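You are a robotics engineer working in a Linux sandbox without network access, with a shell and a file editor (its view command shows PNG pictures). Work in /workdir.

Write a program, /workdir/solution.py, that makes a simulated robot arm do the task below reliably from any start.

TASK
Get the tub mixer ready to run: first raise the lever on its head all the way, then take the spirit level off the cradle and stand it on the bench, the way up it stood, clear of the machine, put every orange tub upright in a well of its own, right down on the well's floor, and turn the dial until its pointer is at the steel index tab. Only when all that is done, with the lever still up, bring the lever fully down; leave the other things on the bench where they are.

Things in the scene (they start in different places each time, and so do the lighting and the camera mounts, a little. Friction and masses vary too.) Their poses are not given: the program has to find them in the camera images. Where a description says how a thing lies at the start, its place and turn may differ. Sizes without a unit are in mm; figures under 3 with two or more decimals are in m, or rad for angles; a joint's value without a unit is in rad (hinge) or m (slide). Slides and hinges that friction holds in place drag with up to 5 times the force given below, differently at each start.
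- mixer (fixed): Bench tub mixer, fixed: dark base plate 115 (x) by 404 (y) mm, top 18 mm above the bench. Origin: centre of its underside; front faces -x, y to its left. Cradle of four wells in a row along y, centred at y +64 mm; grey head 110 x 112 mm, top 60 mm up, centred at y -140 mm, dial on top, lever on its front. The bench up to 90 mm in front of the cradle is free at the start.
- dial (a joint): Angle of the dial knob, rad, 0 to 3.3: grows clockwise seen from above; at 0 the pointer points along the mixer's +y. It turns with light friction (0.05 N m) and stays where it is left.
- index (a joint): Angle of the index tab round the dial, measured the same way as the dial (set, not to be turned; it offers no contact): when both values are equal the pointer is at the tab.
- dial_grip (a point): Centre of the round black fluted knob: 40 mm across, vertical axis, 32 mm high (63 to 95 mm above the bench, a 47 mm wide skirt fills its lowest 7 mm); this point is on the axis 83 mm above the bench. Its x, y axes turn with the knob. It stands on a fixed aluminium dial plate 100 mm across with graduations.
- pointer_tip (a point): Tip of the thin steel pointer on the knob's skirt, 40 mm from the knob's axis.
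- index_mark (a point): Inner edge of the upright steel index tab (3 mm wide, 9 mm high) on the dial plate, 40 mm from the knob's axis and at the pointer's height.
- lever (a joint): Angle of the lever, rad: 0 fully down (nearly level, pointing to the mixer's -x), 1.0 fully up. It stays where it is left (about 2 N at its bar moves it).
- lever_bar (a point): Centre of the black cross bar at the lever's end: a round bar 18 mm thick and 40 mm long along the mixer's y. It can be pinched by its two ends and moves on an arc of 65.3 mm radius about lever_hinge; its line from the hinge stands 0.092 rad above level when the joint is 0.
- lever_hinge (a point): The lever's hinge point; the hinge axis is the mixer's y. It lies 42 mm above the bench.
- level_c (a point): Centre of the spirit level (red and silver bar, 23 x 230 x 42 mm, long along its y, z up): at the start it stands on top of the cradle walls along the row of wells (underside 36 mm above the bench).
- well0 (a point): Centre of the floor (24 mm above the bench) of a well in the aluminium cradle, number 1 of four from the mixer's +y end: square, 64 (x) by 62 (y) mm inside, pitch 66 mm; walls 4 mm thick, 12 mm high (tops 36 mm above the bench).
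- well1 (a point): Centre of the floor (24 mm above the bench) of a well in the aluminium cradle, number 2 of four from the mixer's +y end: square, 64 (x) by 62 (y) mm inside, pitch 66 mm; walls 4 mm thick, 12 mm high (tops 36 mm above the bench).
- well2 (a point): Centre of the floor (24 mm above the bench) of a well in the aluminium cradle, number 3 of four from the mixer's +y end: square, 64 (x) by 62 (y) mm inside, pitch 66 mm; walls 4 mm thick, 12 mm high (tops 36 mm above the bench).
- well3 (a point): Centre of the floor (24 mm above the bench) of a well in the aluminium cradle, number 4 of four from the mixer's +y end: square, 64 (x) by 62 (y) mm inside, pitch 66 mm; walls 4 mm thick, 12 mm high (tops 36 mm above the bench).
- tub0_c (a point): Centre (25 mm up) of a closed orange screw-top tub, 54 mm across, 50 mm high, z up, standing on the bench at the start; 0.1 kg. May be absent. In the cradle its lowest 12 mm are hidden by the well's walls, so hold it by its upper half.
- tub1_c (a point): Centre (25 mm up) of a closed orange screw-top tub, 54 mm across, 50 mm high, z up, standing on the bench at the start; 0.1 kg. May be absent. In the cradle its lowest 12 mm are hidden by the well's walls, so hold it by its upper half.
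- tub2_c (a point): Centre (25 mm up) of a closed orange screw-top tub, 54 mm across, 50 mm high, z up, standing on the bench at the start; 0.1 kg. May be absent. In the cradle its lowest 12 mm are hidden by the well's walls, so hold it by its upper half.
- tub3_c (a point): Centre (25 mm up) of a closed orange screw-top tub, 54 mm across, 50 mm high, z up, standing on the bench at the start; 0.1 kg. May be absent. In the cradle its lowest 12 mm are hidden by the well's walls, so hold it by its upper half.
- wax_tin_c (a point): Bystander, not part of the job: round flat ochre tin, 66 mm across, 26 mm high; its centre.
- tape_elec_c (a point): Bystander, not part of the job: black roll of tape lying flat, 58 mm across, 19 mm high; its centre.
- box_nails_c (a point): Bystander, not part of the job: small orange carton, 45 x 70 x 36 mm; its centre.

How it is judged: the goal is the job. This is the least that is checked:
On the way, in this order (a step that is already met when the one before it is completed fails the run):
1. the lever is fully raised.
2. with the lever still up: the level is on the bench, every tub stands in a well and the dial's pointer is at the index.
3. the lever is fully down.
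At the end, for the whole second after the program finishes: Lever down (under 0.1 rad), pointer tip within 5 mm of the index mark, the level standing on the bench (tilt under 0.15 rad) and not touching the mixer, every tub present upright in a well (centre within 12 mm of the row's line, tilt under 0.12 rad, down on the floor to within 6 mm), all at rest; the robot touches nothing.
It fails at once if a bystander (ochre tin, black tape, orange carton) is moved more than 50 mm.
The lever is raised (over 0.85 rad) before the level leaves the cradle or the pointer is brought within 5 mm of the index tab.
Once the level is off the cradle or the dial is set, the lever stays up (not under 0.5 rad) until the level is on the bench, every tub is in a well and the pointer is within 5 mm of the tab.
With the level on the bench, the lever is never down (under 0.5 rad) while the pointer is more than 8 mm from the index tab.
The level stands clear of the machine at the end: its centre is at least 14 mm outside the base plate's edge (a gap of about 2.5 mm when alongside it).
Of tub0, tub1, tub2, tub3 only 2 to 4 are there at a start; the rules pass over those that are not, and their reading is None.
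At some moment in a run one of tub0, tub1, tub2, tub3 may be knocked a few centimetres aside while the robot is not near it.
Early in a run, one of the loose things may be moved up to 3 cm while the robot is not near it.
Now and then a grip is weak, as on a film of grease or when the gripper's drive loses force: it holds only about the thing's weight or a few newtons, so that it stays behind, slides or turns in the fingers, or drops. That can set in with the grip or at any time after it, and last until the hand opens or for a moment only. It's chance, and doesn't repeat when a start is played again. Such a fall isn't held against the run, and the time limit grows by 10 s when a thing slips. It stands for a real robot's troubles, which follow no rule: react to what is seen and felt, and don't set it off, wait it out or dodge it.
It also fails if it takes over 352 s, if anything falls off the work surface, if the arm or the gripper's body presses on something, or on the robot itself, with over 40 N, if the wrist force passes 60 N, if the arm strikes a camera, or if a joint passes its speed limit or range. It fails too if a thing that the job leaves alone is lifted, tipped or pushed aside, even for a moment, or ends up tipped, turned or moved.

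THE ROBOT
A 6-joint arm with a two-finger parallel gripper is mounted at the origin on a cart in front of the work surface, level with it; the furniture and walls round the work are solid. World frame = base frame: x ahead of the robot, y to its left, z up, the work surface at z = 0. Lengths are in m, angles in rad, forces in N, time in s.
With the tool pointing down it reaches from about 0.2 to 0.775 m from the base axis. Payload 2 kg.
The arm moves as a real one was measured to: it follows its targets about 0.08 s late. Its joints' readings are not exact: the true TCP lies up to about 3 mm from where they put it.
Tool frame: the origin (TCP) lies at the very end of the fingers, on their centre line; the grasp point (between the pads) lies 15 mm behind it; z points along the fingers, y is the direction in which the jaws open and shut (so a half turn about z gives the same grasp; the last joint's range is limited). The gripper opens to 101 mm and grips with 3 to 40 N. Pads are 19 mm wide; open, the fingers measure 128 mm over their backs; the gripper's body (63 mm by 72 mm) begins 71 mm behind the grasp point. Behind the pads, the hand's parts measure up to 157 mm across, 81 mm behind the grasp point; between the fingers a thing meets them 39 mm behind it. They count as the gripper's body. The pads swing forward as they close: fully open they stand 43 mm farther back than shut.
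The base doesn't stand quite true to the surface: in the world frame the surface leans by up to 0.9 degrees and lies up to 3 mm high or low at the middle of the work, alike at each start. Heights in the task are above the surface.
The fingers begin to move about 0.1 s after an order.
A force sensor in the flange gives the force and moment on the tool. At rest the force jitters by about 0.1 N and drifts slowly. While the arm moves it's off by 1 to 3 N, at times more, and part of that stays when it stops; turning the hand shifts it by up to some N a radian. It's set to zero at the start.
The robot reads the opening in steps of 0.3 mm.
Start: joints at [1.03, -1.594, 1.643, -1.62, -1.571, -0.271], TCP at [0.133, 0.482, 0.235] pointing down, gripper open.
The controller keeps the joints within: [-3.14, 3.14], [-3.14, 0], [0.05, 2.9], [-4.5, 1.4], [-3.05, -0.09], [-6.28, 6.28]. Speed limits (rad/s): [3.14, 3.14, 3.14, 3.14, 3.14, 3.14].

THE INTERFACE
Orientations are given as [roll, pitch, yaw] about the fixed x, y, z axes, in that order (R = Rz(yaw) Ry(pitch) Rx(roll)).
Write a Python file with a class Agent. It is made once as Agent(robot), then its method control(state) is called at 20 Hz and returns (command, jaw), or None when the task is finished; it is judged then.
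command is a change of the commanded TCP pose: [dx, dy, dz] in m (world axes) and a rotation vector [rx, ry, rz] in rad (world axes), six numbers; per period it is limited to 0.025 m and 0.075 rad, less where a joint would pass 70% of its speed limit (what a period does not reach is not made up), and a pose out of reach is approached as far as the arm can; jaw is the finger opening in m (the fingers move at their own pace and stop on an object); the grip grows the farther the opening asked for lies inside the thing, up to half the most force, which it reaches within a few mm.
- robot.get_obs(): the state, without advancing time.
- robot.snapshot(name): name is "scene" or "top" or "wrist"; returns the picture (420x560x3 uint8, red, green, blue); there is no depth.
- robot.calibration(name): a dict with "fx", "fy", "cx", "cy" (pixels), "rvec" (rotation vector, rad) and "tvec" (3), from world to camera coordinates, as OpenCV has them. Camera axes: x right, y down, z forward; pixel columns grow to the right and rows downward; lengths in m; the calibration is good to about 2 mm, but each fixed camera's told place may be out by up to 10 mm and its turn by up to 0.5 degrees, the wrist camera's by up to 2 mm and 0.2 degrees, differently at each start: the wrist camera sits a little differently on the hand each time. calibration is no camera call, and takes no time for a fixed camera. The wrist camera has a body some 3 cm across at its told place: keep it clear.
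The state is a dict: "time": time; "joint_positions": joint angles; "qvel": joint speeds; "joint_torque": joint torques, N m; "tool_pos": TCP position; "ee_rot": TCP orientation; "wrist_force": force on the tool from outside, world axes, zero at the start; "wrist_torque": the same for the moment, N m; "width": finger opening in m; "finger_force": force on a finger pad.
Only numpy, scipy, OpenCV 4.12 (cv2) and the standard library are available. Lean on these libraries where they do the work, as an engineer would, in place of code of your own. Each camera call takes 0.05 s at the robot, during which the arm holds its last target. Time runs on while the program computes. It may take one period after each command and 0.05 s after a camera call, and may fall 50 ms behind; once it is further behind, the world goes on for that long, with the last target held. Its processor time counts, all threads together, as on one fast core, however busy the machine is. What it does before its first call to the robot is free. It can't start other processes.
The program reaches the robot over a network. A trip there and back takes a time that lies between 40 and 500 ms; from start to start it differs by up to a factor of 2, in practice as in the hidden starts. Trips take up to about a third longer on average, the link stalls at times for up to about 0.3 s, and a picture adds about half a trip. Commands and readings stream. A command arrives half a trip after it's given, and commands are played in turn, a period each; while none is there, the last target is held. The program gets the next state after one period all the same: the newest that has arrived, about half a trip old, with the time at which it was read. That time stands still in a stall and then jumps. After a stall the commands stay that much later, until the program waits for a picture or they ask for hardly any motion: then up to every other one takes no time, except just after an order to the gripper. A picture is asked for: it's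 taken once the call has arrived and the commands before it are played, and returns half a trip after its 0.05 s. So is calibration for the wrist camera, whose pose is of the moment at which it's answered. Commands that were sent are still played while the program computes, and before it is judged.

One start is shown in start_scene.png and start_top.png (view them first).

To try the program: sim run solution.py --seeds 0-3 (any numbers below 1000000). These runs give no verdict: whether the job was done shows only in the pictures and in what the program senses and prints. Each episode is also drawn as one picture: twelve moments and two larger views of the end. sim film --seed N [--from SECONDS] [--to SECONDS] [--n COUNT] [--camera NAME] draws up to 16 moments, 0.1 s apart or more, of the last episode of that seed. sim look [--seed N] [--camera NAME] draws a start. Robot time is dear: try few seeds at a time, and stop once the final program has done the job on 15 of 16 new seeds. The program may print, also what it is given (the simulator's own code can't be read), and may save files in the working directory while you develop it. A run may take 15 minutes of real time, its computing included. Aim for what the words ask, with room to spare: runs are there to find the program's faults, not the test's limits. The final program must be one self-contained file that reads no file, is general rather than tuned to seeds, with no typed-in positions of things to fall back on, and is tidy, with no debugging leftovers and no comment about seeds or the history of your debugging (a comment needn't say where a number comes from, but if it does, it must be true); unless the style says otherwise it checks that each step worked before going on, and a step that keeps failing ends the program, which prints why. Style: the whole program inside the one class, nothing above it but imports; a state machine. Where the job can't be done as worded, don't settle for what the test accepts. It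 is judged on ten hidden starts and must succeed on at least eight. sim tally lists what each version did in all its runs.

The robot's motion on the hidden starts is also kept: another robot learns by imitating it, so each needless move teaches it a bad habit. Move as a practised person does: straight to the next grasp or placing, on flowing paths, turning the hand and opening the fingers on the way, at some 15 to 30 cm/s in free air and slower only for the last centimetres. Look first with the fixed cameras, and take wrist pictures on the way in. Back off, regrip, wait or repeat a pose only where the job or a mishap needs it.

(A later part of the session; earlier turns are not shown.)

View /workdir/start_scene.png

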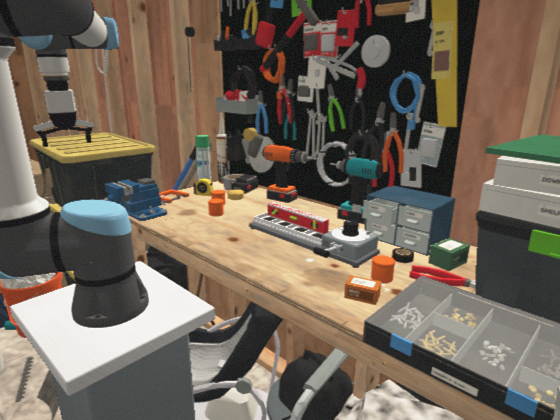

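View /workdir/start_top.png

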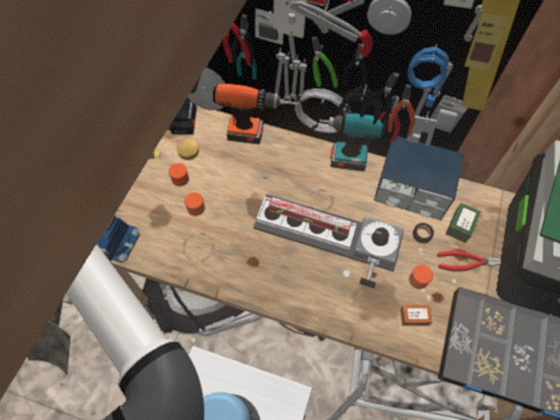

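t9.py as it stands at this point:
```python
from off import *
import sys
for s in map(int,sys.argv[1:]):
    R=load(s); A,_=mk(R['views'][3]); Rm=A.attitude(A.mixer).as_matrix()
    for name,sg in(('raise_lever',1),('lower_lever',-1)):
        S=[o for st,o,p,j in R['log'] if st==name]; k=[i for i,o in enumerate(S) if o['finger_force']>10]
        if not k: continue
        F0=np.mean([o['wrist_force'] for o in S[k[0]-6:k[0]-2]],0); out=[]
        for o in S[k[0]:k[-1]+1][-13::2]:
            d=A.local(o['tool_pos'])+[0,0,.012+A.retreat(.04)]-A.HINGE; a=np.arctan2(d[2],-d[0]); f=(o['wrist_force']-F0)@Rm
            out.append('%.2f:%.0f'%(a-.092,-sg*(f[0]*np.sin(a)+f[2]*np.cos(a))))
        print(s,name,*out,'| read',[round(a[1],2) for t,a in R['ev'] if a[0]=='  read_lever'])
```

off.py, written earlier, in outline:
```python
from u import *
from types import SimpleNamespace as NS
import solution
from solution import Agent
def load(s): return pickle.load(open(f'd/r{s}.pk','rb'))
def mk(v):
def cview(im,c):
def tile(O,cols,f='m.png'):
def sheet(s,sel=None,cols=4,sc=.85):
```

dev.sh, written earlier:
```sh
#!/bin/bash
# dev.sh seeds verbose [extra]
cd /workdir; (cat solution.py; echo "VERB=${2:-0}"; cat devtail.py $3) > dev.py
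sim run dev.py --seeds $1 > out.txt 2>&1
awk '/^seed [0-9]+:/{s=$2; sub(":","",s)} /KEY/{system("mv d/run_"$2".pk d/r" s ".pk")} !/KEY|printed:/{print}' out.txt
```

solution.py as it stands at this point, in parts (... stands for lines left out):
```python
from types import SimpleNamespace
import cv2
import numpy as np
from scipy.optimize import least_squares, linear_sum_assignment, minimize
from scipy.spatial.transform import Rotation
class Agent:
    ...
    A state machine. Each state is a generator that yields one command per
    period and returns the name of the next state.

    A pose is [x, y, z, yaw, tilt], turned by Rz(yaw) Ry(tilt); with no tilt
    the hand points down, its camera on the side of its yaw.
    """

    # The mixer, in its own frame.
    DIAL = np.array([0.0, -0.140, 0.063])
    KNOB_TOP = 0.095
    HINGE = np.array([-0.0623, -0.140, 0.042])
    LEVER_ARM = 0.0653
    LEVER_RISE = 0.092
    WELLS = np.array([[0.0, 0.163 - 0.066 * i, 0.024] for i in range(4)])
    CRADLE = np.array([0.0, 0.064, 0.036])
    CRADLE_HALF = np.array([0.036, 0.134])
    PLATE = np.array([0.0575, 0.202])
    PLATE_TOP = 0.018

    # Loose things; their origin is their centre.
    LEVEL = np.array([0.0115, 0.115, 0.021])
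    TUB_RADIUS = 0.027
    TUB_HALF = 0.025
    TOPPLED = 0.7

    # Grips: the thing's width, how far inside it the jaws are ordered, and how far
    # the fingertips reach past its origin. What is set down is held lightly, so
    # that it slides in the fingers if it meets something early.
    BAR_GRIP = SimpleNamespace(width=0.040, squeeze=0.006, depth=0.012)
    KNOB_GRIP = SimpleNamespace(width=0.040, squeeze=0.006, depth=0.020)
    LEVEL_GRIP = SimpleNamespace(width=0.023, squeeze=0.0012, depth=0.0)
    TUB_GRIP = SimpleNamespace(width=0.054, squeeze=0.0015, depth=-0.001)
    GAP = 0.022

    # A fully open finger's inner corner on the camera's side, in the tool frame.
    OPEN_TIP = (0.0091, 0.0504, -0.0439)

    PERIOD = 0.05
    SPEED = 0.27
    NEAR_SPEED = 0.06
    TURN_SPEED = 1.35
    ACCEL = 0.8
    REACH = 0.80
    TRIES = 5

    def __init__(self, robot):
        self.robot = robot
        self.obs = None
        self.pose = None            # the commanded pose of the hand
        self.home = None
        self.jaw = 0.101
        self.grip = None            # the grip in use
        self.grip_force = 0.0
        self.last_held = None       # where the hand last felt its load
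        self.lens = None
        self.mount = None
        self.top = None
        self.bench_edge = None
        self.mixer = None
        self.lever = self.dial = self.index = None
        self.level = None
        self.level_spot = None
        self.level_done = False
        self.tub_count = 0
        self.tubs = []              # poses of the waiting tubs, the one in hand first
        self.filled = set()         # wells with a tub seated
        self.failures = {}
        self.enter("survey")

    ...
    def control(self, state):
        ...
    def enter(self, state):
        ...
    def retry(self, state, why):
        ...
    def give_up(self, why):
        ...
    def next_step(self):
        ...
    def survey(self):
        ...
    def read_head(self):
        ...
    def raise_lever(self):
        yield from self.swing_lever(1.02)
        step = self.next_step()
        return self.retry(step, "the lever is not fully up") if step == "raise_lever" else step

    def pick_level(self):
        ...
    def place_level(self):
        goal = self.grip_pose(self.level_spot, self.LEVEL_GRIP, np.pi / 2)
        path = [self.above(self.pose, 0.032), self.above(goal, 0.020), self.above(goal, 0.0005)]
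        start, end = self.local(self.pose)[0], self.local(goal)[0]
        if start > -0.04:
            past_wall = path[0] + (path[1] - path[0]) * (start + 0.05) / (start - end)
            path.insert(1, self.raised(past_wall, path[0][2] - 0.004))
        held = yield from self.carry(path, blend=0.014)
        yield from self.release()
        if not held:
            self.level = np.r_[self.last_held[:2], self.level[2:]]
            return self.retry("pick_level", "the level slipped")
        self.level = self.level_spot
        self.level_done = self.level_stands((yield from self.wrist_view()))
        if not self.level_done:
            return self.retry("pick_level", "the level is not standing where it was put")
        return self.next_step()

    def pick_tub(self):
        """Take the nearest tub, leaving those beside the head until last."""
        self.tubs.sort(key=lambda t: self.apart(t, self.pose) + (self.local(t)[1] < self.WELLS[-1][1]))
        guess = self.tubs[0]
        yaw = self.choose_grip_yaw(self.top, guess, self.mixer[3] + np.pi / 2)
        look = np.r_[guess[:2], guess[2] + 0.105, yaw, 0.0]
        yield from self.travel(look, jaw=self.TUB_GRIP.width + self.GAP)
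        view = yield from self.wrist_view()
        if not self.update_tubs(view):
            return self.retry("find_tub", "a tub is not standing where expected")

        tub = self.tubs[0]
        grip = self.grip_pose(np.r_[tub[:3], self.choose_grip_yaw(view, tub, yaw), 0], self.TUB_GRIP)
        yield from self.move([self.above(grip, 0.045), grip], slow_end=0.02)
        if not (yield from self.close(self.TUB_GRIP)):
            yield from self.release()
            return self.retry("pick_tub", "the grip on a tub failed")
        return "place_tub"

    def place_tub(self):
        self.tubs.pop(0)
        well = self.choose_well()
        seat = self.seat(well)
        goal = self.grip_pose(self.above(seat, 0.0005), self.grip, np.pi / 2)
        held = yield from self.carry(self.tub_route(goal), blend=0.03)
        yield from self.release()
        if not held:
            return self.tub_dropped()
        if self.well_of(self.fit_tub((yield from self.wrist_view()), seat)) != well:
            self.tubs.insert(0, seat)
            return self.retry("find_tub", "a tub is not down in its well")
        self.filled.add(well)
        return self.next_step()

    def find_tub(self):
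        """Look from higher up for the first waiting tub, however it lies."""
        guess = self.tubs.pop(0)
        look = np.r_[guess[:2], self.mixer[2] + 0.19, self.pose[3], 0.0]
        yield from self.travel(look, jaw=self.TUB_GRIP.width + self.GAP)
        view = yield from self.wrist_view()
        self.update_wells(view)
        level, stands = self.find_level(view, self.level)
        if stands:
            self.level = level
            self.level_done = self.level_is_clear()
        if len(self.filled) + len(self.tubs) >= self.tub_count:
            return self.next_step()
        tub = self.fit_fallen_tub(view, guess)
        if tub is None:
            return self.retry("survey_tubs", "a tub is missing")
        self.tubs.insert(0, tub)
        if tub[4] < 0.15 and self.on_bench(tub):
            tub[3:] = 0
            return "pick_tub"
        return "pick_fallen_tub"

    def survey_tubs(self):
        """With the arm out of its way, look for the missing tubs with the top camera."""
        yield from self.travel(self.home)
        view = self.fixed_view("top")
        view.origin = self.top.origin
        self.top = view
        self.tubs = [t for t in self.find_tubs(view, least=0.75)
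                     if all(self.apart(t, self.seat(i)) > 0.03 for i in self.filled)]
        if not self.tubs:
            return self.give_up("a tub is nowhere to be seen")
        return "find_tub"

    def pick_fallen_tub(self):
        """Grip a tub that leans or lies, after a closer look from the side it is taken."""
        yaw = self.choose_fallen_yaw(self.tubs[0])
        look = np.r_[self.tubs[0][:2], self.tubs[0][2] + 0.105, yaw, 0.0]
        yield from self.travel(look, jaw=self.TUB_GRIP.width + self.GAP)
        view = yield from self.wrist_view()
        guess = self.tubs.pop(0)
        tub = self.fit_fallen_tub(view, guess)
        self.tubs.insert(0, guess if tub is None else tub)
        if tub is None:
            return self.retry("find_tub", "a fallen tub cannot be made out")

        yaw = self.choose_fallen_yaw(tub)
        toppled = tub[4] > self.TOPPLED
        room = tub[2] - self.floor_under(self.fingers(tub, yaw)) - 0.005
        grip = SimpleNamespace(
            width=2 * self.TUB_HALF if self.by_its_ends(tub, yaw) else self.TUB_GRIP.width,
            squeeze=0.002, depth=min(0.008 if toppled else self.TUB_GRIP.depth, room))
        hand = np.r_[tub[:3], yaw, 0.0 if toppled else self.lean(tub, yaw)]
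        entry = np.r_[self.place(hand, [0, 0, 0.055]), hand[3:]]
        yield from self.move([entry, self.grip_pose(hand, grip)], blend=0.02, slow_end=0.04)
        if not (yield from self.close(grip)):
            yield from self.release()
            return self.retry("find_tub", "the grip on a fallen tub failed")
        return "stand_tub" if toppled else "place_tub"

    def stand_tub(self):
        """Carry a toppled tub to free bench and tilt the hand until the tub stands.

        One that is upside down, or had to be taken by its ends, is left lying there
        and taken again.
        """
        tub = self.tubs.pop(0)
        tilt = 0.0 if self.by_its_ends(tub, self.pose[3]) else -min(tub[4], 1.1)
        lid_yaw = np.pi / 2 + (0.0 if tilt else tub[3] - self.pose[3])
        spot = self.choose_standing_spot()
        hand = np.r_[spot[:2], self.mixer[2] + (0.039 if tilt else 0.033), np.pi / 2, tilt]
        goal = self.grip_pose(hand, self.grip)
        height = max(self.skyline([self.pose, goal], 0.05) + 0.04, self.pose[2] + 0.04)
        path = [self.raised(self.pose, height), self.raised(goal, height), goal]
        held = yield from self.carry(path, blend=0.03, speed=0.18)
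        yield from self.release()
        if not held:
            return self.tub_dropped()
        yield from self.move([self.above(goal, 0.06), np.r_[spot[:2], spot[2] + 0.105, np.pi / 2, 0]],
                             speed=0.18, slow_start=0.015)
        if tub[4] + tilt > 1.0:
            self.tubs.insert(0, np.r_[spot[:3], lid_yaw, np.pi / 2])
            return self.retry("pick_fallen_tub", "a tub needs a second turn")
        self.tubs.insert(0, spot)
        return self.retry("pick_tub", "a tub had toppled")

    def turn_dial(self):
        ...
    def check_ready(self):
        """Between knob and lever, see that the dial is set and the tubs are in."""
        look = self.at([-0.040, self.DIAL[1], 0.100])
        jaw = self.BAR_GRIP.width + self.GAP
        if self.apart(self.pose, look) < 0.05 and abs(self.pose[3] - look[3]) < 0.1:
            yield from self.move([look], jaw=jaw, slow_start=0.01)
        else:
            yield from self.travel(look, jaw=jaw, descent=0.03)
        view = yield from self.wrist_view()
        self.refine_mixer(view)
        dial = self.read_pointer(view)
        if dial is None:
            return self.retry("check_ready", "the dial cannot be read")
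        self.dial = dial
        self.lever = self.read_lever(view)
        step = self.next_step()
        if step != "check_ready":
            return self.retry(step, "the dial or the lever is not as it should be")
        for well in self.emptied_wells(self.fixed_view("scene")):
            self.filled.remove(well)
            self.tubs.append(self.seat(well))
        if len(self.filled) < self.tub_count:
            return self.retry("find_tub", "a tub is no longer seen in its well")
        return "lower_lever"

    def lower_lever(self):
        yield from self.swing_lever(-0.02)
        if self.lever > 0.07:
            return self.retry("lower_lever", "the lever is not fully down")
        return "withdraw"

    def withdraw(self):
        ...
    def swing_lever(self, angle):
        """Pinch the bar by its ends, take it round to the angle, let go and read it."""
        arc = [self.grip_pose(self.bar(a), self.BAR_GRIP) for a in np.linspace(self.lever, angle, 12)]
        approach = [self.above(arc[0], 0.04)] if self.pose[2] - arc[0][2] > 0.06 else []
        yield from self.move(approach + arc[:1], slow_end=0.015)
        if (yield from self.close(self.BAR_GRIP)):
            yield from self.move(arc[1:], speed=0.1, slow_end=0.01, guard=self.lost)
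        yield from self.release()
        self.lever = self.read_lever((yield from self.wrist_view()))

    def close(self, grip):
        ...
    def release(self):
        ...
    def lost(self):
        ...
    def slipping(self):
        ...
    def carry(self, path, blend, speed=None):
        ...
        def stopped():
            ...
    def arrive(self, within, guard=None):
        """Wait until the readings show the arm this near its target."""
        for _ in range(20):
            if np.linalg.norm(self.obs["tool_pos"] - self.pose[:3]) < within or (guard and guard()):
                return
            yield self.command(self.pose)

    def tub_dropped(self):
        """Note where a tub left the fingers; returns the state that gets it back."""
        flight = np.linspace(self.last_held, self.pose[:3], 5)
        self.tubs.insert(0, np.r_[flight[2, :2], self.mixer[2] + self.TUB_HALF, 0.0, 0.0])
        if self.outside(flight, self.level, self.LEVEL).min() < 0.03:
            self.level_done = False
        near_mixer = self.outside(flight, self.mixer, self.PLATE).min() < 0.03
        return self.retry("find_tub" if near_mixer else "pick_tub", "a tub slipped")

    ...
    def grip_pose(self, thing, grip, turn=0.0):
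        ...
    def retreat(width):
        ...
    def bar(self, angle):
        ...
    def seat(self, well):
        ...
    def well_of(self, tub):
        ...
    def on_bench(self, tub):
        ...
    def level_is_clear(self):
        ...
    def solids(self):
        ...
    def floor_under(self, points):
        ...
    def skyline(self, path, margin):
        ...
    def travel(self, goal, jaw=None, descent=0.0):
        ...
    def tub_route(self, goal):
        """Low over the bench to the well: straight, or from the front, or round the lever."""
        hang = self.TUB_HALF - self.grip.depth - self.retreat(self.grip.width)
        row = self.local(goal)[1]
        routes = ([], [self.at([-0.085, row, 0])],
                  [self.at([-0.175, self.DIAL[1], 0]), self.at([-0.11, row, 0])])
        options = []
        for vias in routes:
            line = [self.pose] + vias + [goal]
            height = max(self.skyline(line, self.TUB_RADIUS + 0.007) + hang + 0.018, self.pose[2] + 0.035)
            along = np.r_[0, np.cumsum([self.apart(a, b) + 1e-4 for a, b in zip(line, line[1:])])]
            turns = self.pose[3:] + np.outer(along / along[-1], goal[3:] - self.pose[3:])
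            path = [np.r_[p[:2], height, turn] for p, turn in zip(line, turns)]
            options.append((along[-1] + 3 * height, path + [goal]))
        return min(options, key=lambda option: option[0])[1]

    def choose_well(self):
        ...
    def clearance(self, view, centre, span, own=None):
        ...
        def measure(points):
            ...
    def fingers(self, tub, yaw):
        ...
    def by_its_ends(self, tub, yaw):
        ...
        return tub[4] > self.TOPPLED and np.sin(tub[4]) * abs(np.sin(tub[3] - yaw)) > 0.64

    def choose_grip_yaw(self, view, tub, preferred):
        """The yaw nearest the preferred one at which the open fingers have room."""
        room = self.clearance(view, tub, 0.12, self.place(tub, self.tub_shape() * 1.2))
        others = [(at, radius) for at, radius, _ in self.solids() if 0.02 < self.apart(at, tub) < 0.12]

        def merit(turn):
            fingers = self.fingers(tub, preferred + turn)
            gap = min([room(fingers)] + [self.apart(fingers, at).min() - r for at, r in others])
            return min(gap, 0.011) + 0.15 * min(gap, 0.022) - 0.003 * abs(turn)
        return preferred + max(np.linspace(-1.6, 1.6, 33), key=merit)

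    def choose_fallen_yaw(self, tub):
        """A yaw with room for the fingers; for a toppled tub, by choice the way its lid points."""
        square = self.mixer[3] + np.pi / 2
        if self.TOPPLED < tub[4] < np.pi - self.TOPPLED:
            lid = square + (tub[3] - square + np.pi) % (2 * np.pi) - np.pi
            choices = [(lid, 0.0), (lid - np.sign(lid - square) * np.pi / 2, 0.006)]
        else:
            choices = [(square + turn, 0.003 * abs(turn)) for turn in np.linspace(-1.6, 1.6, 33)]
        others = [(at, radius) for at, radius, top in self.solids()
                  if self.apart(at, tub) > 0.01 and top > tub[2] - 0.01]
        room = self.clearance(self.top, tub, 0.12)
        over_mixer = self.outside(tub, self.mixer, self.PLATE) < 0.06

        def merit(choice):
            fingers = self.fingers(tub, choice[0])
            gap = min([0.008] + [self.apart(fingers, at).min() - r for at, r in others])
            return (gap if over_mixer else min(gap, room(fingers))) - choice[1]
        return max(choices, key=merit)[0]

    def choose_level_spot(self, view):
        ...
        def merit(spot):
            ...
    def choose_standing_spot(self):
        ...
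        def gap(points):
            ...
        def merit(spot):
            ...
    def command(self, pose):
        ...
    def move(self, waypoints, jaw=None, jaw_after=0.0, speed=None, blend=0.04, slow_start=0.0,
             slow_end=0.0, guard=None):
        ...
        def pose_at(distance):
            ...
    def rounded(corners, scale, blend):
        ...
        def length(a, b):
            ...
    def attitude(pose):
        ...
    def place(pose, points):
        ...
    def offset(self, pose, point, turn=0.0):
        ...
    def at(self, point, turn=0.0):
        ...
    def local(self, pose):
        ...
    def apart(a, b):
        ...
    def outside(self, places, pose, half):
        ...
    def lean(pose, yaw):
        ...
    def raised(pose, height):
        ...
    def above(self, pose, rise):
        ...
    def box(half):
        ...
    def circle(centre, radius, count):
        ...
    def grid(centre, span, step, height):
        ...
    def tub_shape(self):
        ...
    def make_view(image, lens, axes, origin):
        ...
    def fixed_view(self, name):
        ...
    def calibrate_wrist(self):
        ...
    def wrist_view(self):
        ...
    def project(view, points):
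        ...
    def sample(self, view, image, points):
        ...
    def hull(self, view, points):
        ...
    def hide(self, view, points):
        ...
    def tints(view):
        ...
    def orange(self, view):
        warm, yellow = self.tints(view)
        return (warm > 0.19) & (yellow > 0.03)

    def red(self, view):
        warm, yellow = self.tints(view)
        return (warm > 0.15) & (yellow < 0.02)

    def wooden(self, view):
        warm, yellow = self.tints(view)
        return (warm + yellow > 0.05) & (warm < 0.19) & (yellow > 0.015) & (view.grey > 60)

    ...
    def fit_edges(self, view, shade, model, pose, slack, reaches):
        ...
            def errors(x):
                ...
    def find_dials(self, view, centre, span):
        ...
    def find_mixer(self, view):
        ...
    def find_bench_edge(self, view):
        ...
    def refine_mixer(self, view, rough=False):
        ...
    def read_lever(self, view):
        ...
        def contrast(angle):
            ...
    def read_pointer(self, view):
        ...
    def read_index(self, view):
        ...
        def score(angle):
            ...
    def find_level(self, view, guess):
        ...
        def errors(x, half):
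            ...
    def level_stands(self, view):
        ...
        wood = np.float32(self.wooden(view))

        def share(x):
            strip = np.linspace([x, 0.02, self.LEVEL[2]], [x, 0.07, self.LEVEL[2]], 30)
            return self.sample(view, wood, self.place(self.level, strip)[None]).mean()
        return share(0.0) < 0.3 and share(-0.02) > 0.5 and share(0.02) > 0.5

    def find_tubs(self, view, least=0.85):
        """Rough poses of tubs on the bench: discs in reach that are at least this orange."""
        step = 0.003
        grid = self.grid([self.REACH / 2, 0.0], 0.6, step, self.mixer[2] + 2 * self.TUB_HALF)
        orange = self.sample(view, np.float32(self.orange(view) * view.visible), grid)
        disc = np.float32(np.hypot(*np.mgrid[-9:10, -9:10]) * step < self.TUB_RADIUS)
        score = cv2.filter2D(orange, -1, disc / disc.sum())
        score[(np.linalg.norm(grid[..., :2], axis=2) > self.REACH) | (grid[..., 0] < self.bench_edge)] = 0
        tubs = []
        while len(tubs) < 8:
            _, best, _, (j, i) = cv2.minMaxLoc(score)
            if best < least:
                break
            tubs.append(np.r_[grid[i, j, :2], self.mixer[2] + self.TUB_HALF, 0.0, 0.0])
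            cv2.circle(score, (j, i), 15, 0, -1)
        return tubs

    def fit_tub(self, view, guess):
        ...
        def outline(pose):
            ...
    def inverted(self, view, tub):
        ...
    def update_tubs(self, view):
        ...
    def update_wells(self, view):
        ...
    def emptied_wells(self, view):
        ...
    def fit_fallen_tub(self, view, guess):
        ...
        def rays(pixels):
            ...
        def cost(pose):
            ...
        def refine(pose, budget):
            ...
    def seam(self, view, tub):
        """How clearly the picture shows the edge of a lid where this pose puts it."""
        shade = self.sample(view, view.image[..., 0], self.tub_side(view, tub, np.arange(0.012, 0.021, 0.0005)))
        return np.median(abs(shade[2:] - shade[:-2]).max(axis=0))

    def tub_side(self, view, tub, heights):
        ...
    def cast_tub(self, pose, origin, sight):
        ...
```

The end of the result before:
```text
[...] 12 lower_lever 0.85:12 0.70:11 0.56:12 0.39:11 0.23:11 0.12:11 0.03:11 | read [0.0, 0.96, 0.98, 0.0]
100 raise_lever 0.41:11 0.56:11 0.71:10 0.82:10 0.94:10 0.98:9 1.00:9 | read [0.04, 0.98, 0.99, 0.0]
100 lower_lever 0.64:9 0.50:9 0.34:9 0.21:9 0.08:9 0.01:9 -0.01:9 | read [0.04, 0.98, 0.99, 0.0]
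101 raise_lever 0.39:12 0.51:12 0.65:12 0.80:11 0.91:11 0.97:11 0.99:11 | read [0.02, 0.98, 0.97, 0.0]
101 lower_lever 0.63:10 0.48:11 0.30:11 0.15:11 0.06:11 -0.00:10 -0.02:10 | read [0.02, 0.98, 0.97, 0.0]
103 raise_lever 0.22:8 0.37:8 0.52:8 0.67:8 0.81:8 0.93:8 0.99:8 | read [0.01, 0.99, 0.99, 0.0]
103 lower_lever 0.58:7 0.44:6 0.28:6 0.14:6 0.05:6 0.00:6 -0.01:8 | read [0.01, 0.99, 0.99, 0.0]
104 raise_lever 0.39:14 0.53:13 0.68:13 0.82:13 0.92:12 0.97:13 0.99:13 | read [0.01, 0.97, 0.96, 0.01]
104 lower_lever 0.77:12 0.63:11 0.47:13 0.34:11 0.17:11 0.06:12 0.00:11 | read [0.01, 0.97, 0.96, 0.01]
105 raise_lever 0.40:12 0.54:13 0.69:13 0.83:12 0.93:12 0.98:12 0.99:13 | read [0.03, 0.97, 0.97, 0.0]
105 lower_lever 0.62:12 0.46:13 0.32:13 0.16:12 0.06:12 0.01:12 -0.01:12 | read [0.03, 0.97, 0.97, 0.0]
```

```bash
cd /workdir; python3 - <<'E'
exec(open('ed.py').read())
rep("self.swing_lever(1.02)","self.swing_lever(1.045)")
rep("self.swing_lever(-0.02)","self.swing_lever(-0.035)")
between('        """Pinch the bar','        approach = [','''        """Pinch the bar by its ends, take it round to the angle, let go and read it.

        An angle a little past a stop makes up for the arm's give and seats the lever there.
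        """
        stop = round(self.lever)
        start = stop if abs(self.lever - stop) < 0.08 else self.lever
        arc = [self.grip_pose(self.bar(a), self.BAR_GRIP) for a in np.linspace(start, angle, 12)]
''')
rep('''        self.tubs.pop(0)
        well = self.choose_well()''','''        tub = self.tubs.pop(0)
        well = self.choose_well()''')
s=s.replace("return self.tub_dropped()","return self.tub_dropped(tub)")
rep('''    def tub_dropped(self):
        """Note where a tub left the fingers; returns the state that gets it back."""
''','''    def tub_dropped(self, tub):
        """Note where a tub left the fingers; returns the state that gets it back."""
        if self.apart(self.last_held, tub) < 0.015 and self.on_bench(tub) and tub[4] == 0:
            self.tubs.insert(0, tub)
            return self.retry("pick_tub", "a tub slipped")
''')
rep("least=0.85","least=0.8")
rep("least=0.75","least=0.72")
rep("poses of the waiting tubs, the one in hand first","poses of the waiting tubs, the next one first")
rep('''    def __init__(self, robot):''','''    def __init__(self, robot):''')
rep("    TOPPLED = 0.7\n","    TOPPLED = 0.7               # the tilt beyond which a tub does not right itself\n")
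rep("    GAP = 0.022\n","    GAP = 0.022                 # how much wider than the thing the jaws open\n")
rep("    # The mixer, in its own frame.\n","    # The mixer, in its own frame; CRADLE_HALF and PLATE are half sizes.\n")
rep("    # Loose things; their origin is their centre.\n","    # Half sizes of the loose things; their origin is their centre.\n")
rep("    PERIOD = 0.05\n","    # Motion, and how often one kind of failure may come up.\n    PERIOD = 0.05\n")
rep('''        shade = self.sample(view, view.image[..., 0], self.tub_side(view, tub, np.arange(0.012, 0.021, 0.0005)))
''','''        side = self.tub_side(view, tub, np.arange(0.012, 0.021, 0.0005))
        shade = self.sample(view, view.image[..., 0], side)
''')
save()
E
awk 'length>110{print FILENAME":"FNR": "length}' solution.py; ./dev.sh 106-108 0 | grep -v drawn; python3 t9.py 106 107 108; ./dev.sh 22-24 1 x_drop.py | grep -E "seed.*:|peaks|DROP|again|Stopped|fallen_tub \[|spot|Trace|Error|HIGH|find_level"
```

```text
seed 106: ran (43.34 s, 0.27 s of it while the program computed)
  peaks (forces smoothed over 0.04 s; joint_speed as a share of its limit): {'wrist_N': 18.31, 'joint_speed': 0.43}
seed 107: ran (41.3 s, 0.3 s of it while the program computed)
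  peaks (forces smoothed over 0.04 s; joint_speed as a share of its limit): {'wrist_N': 9.53, 'joint_speed': 0.43}
seed 108: ran (51.35 s, 0.38 s of it while the program computed)
  peaks (forces smoothed over 0.04 s; joint_speed as a share of its limit): {'wrist_N': 15.66, 'joint_speed': 0.43}
3 run
106 raise_lever 0.42:8 0.56:8 0.71:7 0.86:7 0.95:7 1.01:13 1.01:16 | read [0.04, 1.0, 1.0, 0.0]
106 lower_lever 0.67:6 0.49:7 0.35:7 0.18:7 0.07:7 0.00:7 -0.02:7 | read [0.04, 1.0, 1.0, 0.0]
107 raise_lever 0.43:7 0.57:7 0.72:7 0.87:7 0.97:6 1.02:6 1.02:9 | read [0.01, 1.0, 1.0, 0.0]
107 lower_lever 0.70:7 0.57:6 0.40:7 0.25:7 0.11:6 0.01:5 -0.02:6 | read [0.01, 1.0, 1.0, 0.0]
108 raise_lever 0.42:12 0.58:12 0.73:12 0.86:11 0.96:12 1.01:12 1.02:12 | read [0.0, 0.99, 0.99, 0.0]
108 lower_lever 0.65:11 0.51:11 0.35:11 0.22:11 0.07:11 -0.00:11 -0.02:11 | read [0.0, 0.99, 0.99, 0.0]
seed 22: ran (58.08 s, 0.39 s of it while the program computed)
  peaks (forces smoothed over 0.04 s; joint_speed as a share of its limit): {'wrist_N': 14.61, 'joint_speed': 0.45}
    10.15   find_level (array([0.56641688, 0.13389225, 0.05723338, 0.11143708, 0.        ]), True)
      FORCED DROP at 15 mm, t=20.7
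    a tub slipped; trying again
    22.68   find_level (None, False)
      FORCED DROP at 29 mm, t=27.3
    a tub slipped; trying again
    29.36   find_level (None, False)
seed 23: ran (62.23 s, 0.33 s of it while the program computed)
  peaks (forces smoothed over 0.04 s; joint_speed as a share of its limit): {'wrist_N': 18.57, 'joint_speed': 0.43}
    10.63   find_level (array([ 0.56627165,  0.01280291,  0.05732839, -0.22519484,  0.        ]), True)
    a tub slipped; trying again
      FORCED DROP at 54 mm, t=25.3
    a tub slipped; trying again
    27.47   find_level (None, False)
      FORCED DROP at 17 mm, t=32.9
    a tub slipped; trying again
    34.90   find_level (None, False)
seed 24: ran (64.78 s, 1.51 s of it while the program computed)
  peaks (forces smoothed over 0.04 s; joint_speed as a share of its limit): {'wrist_N': 15.17, 'joint_speed': 0.43}
    9.93   find_level (array([ 0.51191689, -0.0057713 ,  0.05750877, -0.04048504,  0.        ]), True)
      FORCED DROP at 112 mm, t=20.5
    a tub slipped; trying again
    22.73   find_level (None, False)
    22.73   fit_fallen_tub [0.5071 0.1645 0.0267 0.8034 0.0147]
      FORCED DROP at 70 mm, t=35.2
    a tub slipped; trying again
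    37.13   find_level (None, False)
    37.13   fit_fallen_tub [ 0.5087 -0.1024  0.0533  0.1474  1.5926]
    39.51   fit_fallen_tub [ 0.5098 -0.1019  0.0563  0.1516  1.627 ]
    41.82   choose_standing_spot [0.655  0.0485 0.0267 0.     0.    ]
    a tub had toppled; trying again
seed 22 drawn, picture: /workdir/pics/film_76_22.png
seed 23 drawn, picture: /workdir/pics/film_76_23.png
seed 24 drawn, picture: /workdir/pics/film_76_24.png
```

```bash
cd /workdir; sed -i 's/self.swing_lever(-0.035)/self.swing_lever(-0.045)/' solution.py; cat > x_all.py <<'E'
_cmd=Base.command
def command(s,pose):
    z0=s.pose[2]; step,jaw=_cmd(s,pose)
    if not hasattr(s,'did'): s.did={}; s.opn=0; s.n=0; s.rng=np.random.default_rng(); s.need=4
    key=s.state+(str(len(s.filled)) if s.state=='place_tub' else '')
    moving=abs(step).max()>5e-4 and s.grip is not None and s.jaw<s.grip.width
    if s.state=='place_tub': moving=moving and step[2]<0 and abs(step[:2]).max()<1e-4
    if moving and key not in s.did and s.state in('raise_lever','lower_lever','turn_dial','place_tub'):
        s.n+=1
        if s.n>=(1 if s.state=='place_tub' and len(s.filled)%2==0 else s.need):
            s.did[key]=1; s.n=0; s.need=s.rng.integers(2,8); s.opn=4 if s.state=='place_tub' else 14; print('  FORCED',key,round(s.obs['time'],1))
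    if s.opn>0: s.opn-=1; jaw=max(jaw,s.grip.width+.002)
    return step,jaw
Agent.command=command
E
./dev.sh 25-27 1 x_all.py | grep -E "seed.*:|peaks|FORCED|again|Stopped|fallen_tub \[|Trace|Error|HIGH|read_lever|read_pointer|read_index"
```

```text
seed 25: ran (54.44 s, 0.38 s of it while the program computed)
  peaks (forces smoothed over 0.04 s; joint_speed as a share of its limit): {'wrist_N': 36.65, 'joint_speed': 0.43}
    4.44   read_lever 0.04
    4.44   read_pointer 0.0239
    4.44   read_index 2.5004
      FORCED raise_lever 6.4
    7.67   read_lever 0.2
    the lever is not fully up; trying again
    10.25   read_lever 1.0
      FORCED place_tub0 23.4
    a tub slipped; trying again
      FORCED place_tub1 33.6
    a tub slipped; trying again
      FORCED turn_dial 38.3
    41.70   read_pointer 1.5468
    41.70   read_lever 1.0
    the dial or the lever is not as it should be; trying again
    46.57   read_pointer 2.5049
    46.57   read_lever 1.0
      FORCED lower_lever 48.3
    49.42   read_lever 0.88
    the lever is not fully down; trying again
    52.22   read_lever 0.0
seed 26: stopped at 23.89 s: the force at the wrist passed 60 N (23.89 s, 0.35 s of it while the program computed)
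  peaks (forces smoothed over 0.04 s; joint_speed as a share of its limit): {'wrist_N': 63.11, 'joint_speed': 0.4}
    4.62   read_lever 0.0
    4.62   read_pointer 0.2539
    4.62   read_index 1.9007
      FORCED raise_lever 6.7
    7.88   read_lever 0.14
    the lever is not fully up; trying again
    10.68   read_lever 1.0
      FORCED place_tub0 23.3
seed 27: ran (76.52 s, 0.42 s of it while the program computed)
  peaks (forces smoothed over 0.04 s; joint_speed as a share of its limit): {'wrist_N': 52.47, 'joint_speed': 0.43}
    4.72   read_lever 0.02
    4.72   read_pointer 0.0042
    4.72   read_index 2.886
      FORCED raise_lever 6.9
    8.19   read_lever 0.17
    the lever is not fully up; trying again
    11.00   read_lever 1.0
      FORCED place_tub0 23.9
    HIGH place_tub 24.4917 [ 3.  0. 41.] 19.96398137882352
    HIGH place_tub 24.5417 [ 4.  0. 51.] 25.639665573835373
    HIGH place_tub 24.5917 [ 5. -0. 54.] 26.961420513689518
    HIGH place_tub 24.6417 [ 5.  0. 53.] 26.401584818959236
    HIGH place_tub 24.675 [ 5.  0. 52.] 26.16605781018734
    HIGH place_tub 24.7417 [ 5.  0. 52.] 25.95547568053007
    HIGH place_tub 24.7917 [ 5.  0. 52.] 25.90561844408512
      FORCED place_tub1 31.6
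    a tub slipped; trying again
    a tub slipped; trying again
      FORCED place_tub2 45.3
    a tub slipped; trying again
      FORCED place_tub3 54.7
    a tub slipped; trying again
      FORCED turn_dial 59.4
    63.31   read_pointer 1.9954
    63.31   read_lever 1.0
    the dial or the lever is not as it should be; trying again
    68.08   read_pointer 2.8879
    68.08   read_lever 1.0
      FORCED lower_lever 69.9
    71.24   read_lever 0.94
    the lever is not fully down; trying again
    74.25   read_lever 0.0
seed 25 drawn, picture: /workdir/pics/film_79_25.png
seed 26 drawn, picture: /workdir/pics/film_79_26.png
seed 27 drawn, picture: /workdir/pics/film_79_27.png
```

```bash
cd /workdir; python3 - <<'E'
exec(open('ed.py').read())
rep('''    TUB_GRIP = SimpleNamespace(width=0.054, squeeze=0.0015, depth=-0.001)
''','''    TUB_GRIP = SimpleNamespace(width=0.054, squeeze=0.0015, depth=0.008)
    SHALLOW_TUB_GRIP = SimpleNamespace(width=0.054, squeeze=0.0015, depth=-0.006)
''')
rep("yaw = self.choose_grip_yaw(self.top, guess, self.mixer[3] + np.pi / 2)","yaw, _ = self.choose_grip_yaw(self.top, guess, self.mixer[3] + np.pi / 2)")
rep('''        grip = self.grip_pose(np.r_[tub[:3], self.choose_grip_yaw(view, tub, yaw), 0], self.TUB_GRIP)
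        yield from self.move([self.above(grip, 0.045), grip], slow_end=0.02)
        if not (yield from self.close(self.TUB_GRIP)):
''','''        yaw, gap = self.choose_grip_yaw(view, tub, yaw)
        grip = self.TUB_GRIP if gap > 0.005 else self.SHALLOW_TUB_GRIP
        hand = self.grip_pose(np.r_[tub[:3], yaw, 0], grip)
        yield from self.move([self.above(hand, 0.055), hand], slow_end=0.02)
        if not (yield from self.close(grip)):
''')
between("        def merit(turn):\n            fingers = self.fingers(tub, preferred","    def choose_fallen_yaw",'''        def gap(yaw):
            fingers = self.fingers(tub, yaw)
            return min([room(fingers)] + [self.apart(fingers, at).min() - r for at, r in others])

        def merit(yaw):
            free = gap(yaw)
            return min(free, 0.011) + 0.15 * min(free, 0.022) - 0.003 * abs(yaw - preferred)
        best = max(preferred + np.linspace(-1.6, 1.6, 33), key=merit)
        return best, gap(best)

''')
rep('"""The yaw nearest the preferred one at which the open fingers have room."""','"""The yaw nearest the preferred one at which the open fingers have room, and that room."""')
rep("depth=min(0.008 if toppled else self.TUB_GRIP.depth, room))","depth=min(self.TUB_GRIP.depth if toppled else 0.0, room))")
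rep("+ hang + 0.018, self.pose[2] + 0.035)","+ hang + 0.011, self.pose[2] + 0.035)")
rep('''        """Low over the bench to the well: straight, or from the front, or round the lever."""''',
'''        """The way to a well: straight, from the front, or round the lever.

        It keeps low, so that a tub that slips over its well is still between the fingers.
        """''')
rep("self.above(goal, 0.020), self.above(goal, 0.0005)]","self.above(goal, 0.016), self.above(goal, 0.0005)]")
rep("        return (warm + yellow > 0.05) & (warm < 0.19) & (yellow > 0.015) & (view.grey > 60)","        return (warm + yellow > 0.05) & (warm < 0.19) & (yellow > 0.015) & (yellow < 0.14) & (view.grey > 60)")
save()
E
cat > t10.py <<'E'
from off import *
O=[]
for s in list(range(1,16))+list(range(100,109)):
    V=[v for v in load(s)['views'] if v['state']=='pick_tub']; best=None
    for v in V:
        A,w=mk(v); wa,ye=A.tints(w); n=((ye>.14)&(wa<.15)).sum()
        if best is None or n>best[0]: best=(n,v,A,w,np.percentile(ye[A.wooden(w)],[50,99]))
    n,v,A,w,p=best; a=v['im'][...,::-1].copy(); m=~A.wooden(w); a[m]=a[m]*.5+np.array([127,0,0]); print(s,p,end='; ')
    O.append(cv2.resize(a,None,fx=.58,fy=.58,interpolation=cv2.INTER_AREA))
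tile(O,6)
E
python3 t10.py
```

View /workdir/m.png

```text
1 [0.0685 0.1379]; 2 [0.0527 0.1171]; 3 [0.062  0.0796]; 4 [0.0468 0.1304]; 5 [0.0421 0.1295]; 6 [0.047  0.1355]; 7 [0.0522 0.0709]; 8 [0.0506 0.1368]; 9 [0.046  0.0638]; 10 [0.0719 0.0855]; 11 [0.0567 0.0822]; 12 [0.0529 0.0712]; 13 [0.0516 0.1382]; 14 [0.0651 0.1278]; 15 [0.0516 0.1386]; 100 [0.0495 0.1367]; 101 [0.0507 0.1374]; 102 [0.0573 0.0773]; 103 [0.0526 0.1378]; 104 [0.0586 0.0689]; 105 [0.0518 0.1388]; 106 [0.0528 0.0692]; 107 [0.0504 0.1385]; 108 [0.0547 0.1361];
```

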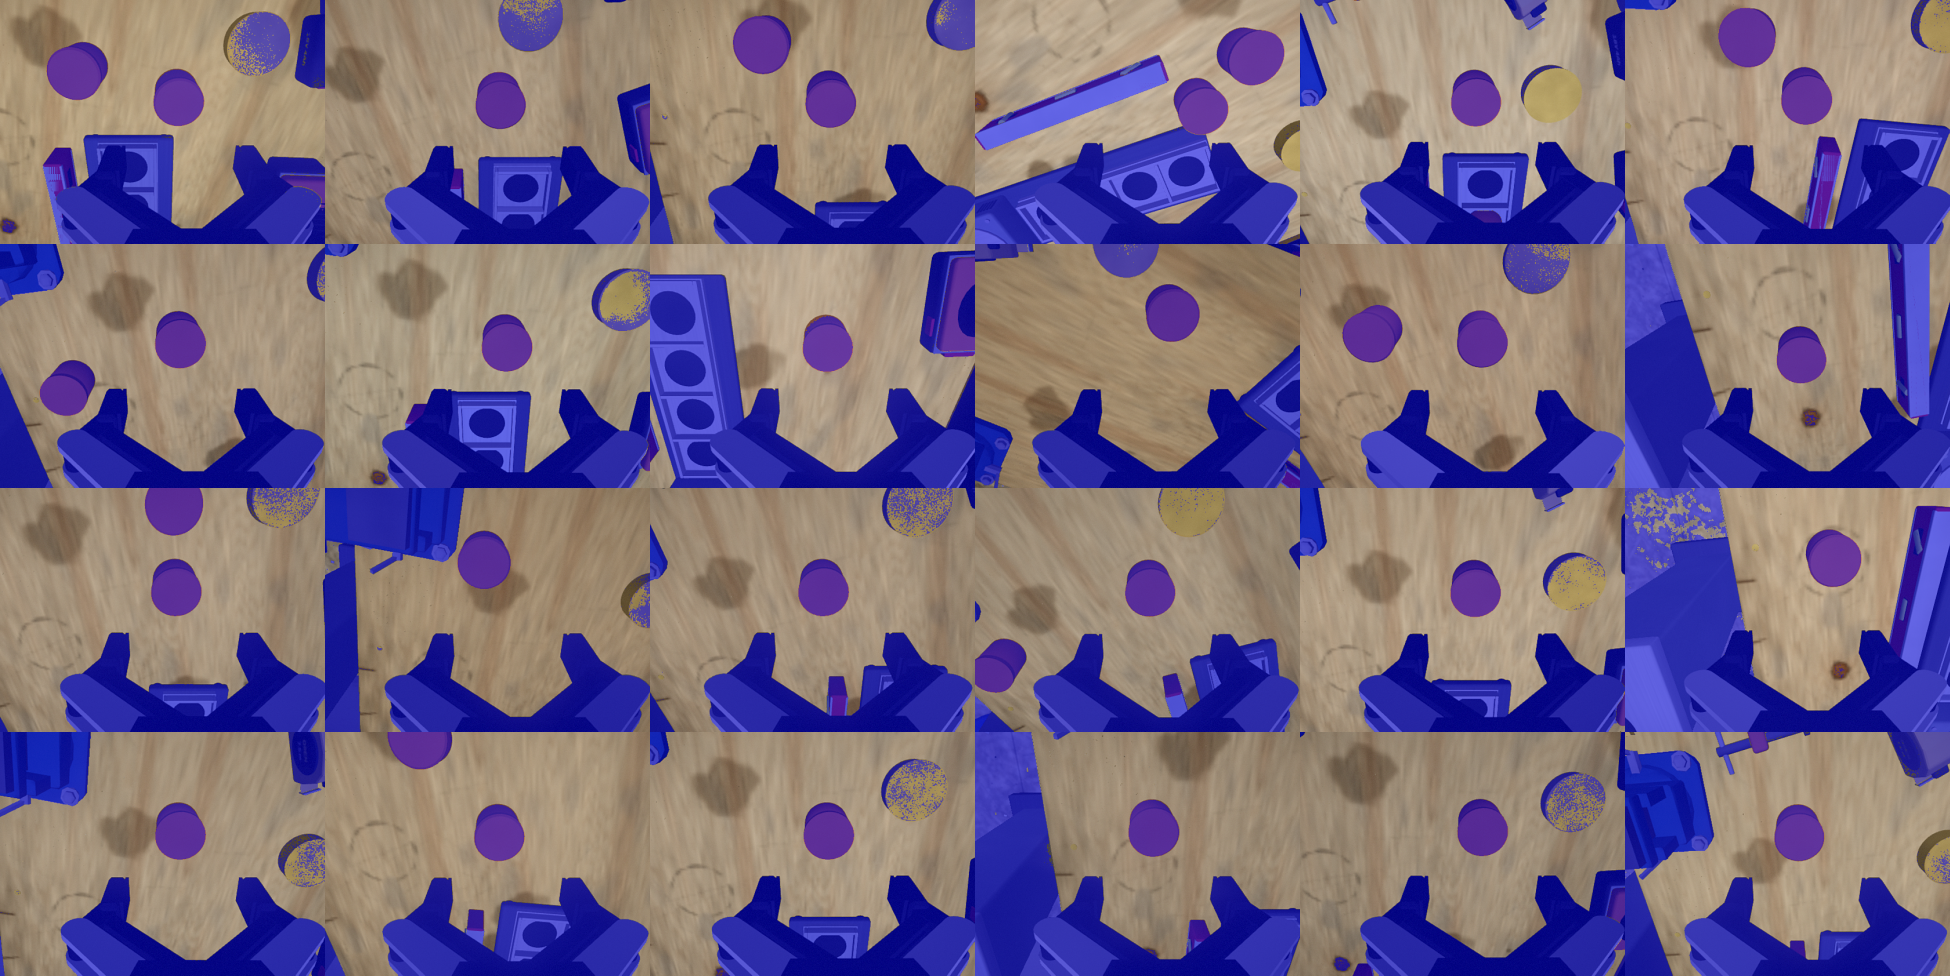

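```bash
cd /workdir; python3 - <<'E'
exec(open('ed.py').read())
rep('''        warm, yellow = self.tints(view)
        return (warm + yellow > 0.05) & (warm < 0.19) & (yellow > 0.015) & (yellow < 0.14) & (view.grey > 60)
''','''        """Where the bare bench shows; ochre is yellower than the run of the wood."""
        warm, yellow = self.tints(view)
        brown = (warm + yellow > 0.05) & (warm < 0.19) & (yellow > 0.015) & (view.grey > 60)
        return brown & (yellow < np.median(yellow[brown]) + 0.035) if brown.any() else brown
''')
save()
E
python3 t10.py >/dev/null; sed -i "s/s.state in('raise_lever','lower_lever','turn_dial','place_tub')/s.state=='place_tub'/" x_all.py
./dev.sh 26-28 1 x_all.py | grep -E "seed.*:|peaks|FORCED|again|Stopped|fallen_tub \[|Trace|Error|HIGH"
```

View /workdir/m.png

```text
seed 26: ran (42.16 s, 0.41 s of it while the program computed)
  peaks (forces smoothed over 0.04 s; joint_speed as a share of its limit): {'wrist_N': 22.47, 'joint_speed': 0.43}
      FORCED place_tub0 20.8
    a tub slipped; trying again
      FORCED place_tub1 28.6
    a tub slipped; trying again
seed 27: ran (71.98 s, 0.44 s of it while the program computed)
  peaks (forces smoothed over 0.04 s; joint_speed as a share of its limit): {'wrist_N': 24.32, 'joint_speed': 0.43}
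    the level slipped; trying again
    a tub slipped; trying again
      FORCED place_tub0 32.0
      FORCED place_tub1 40.0
    a tub slipped; trying again
      FORCED place_tub2 48.1
    a tub slipped; trying again
      FORCED place_tub3 57.6
    a tub slipped; trying again
seed 28: ran (66.53 s, 0.35 s of it while the program computed)
  peaks (forces smoothed over 0.04 s; joint_speed as a share of its limit): {'wrist_N': 21.89, 'joint_speed': 0.43}
    the level slipped; trying again
      FORCED place_tub0 26.2
    a tub slipped; trying again
      FORCED place_tub1 34.2
    a tub slipped; trying again
      FORCED place_tub2 42.3
    a tub slipped; trying again
      FORCED place_tub3 52.4
    a tub slipped; trying again
seed 26 drawn, picture: /workdir/pics/film_82_26.png
seed 27 drawn, picture: /workdir/pics/film_82_27.png
seed 28 drawn, picture: /workdir/pics/film_82_28.png
```

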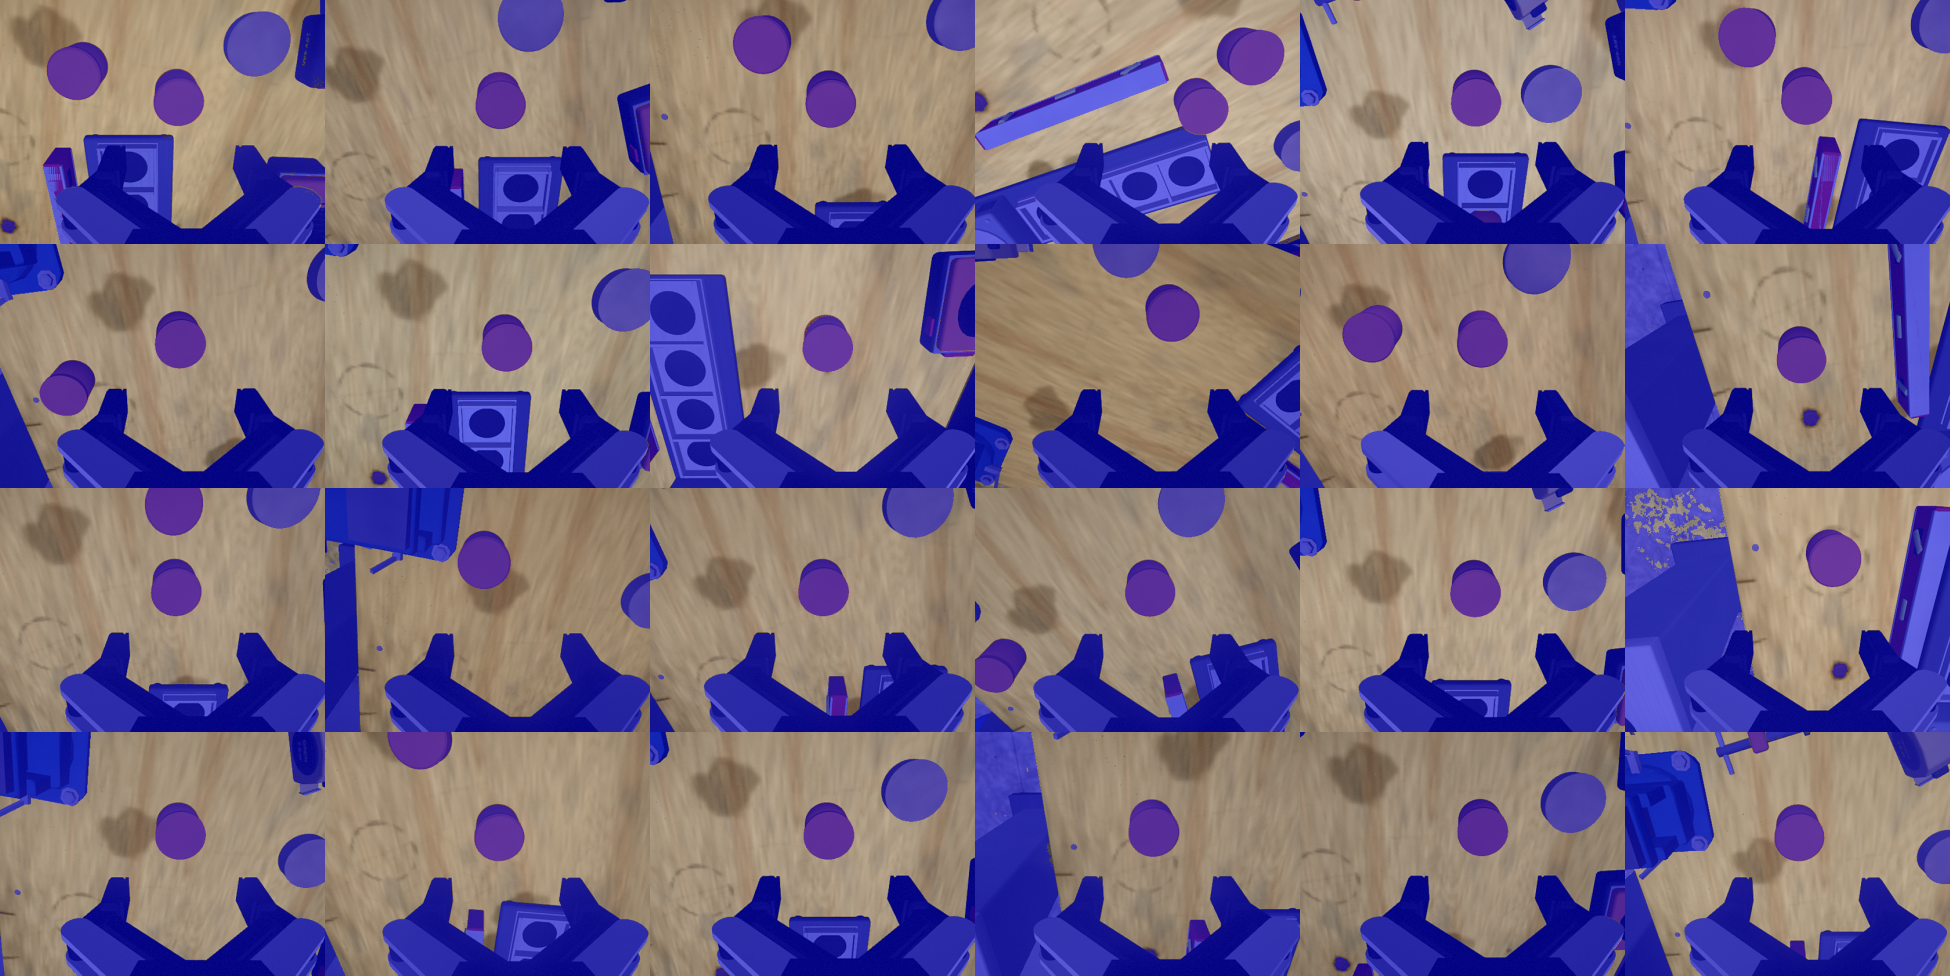

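```bash
cd /workdir; python3 - <<'E'
exec(open('ed.py').read())
rep('''        if not held:
            return self.tub_dropped(tub)
        if self.well_of''','''        if not held and self.apart(self.last_held, seat) > 0.01:
            return self.tub_dropped(tub)
        if self.well_of''')
rep('''        for well in self.emptied_wells(self.fixed_view("scene")):
            self.filled.remove(well)
            self.tubs.append(self.seat(well))
        if len(self.filled) < self.tub_count:
            return self.retry("find_tub", "a tub is no longer seen in its well")
''','''
        # A doubt raised by the distant camera is settled by the wrist camera.
        doubt = "a tub is no longer seen in its well"
        if doubt not in self.failures:
            for well in self.emptied_wells(self.fixed_view("scene")):
                self.filled.remove(well)
                self.tubs.append(self.seat(well))
        if len(self.filled) < self.tub_count:
            return self.retry("find_tub", doubt)
''')
save()
E
sim run solution.py --seeds 2000-2007 | tee f1.txt
```

```text
seed 2000: ran (40.35 s, 0.43 s of it while the program computed)
  peaks (forces smoothed over 0.04 s; joint_speed as a share of its limit): {'wrist_N': 17.03, 'joint_speed': 0.43}
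seed 2001: ran (47.28 s, 0.32 s of it while the program computed)
  peaks (forces smoothed over 0.04 s; joint_speed as a share of its limit): {'wrist_N': 34.53, 'joint_speed': 0.43}
  printed:
    the level slipped; trying again
seed 2002: ran (41.47 s, 0.38 s of it while the program computed)
  peaks (forces smoothed over 0.04 s; joint_speed as a share of its limit): {'wrist_N': 14.91, 'joint_speed': 0.43}
seed 2003: ran (49.72 s, 0.4 s of it while the program computed)
  peaks (forces smoothed over 0.04 s; joint_speed as a share of its limit): {'wrist_N': 23.33, 'joint_speed': 0.43}
seed 2004: ran (41.59 s, 0.42 s of it while the program computed)
  peaks (forces smoothed over 0.04 s; joint_speed as a share of its limit): {'wrist_N': 15.65, 'joint_speed': 0.43}
seed 2005: ran (58.84 s, 0.42 s of it while the program computed)
  peaks (forces smoothed over 0.04 s; joint_speed as a share of its limit): {'wrist_N': 20.26, 'joint_speed': 0.43}
seed 2006: ran (49.12 s, 0.38 s of it while the program computed)
  peaks (forces smoothed over 0.04 s; joint_speed as a share of its limit): {'wrist_N': 19.32, 'joint_speed': 0.43}
  printed:
    a tub slipped; trying again
seed 2007: ran (49.61 s, 0.42 s of it while the program computed)
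  peaks (forces smoothed over 0.04 s; joint_speed as a share of its limit): {'wrist_N': 19.1, 'joint_speed': 0.43}
seed 2000 drawn, picture: /workdir/pics/film_90_2000.png
seed 2001 drawn, picture: /workdir/pics/film_90_2001.png
seed 2002 drawn, picture: /workdir/pics/film_90_2002.png
seed 2003 drawn, picture: /workdir/pics/film_90_2003.png
seed 2004 drawn, picture: /workdir/pics/film_90_2004.png
seed 2005 drawn, picture: /workdir/pics/film_90_2005.png
seed 2006 drawn, picture: /workdir/pics/film_90_2006.png
seed 2007 drawn, picture: /workdir/pics/film_90_2007.png
8 run
```

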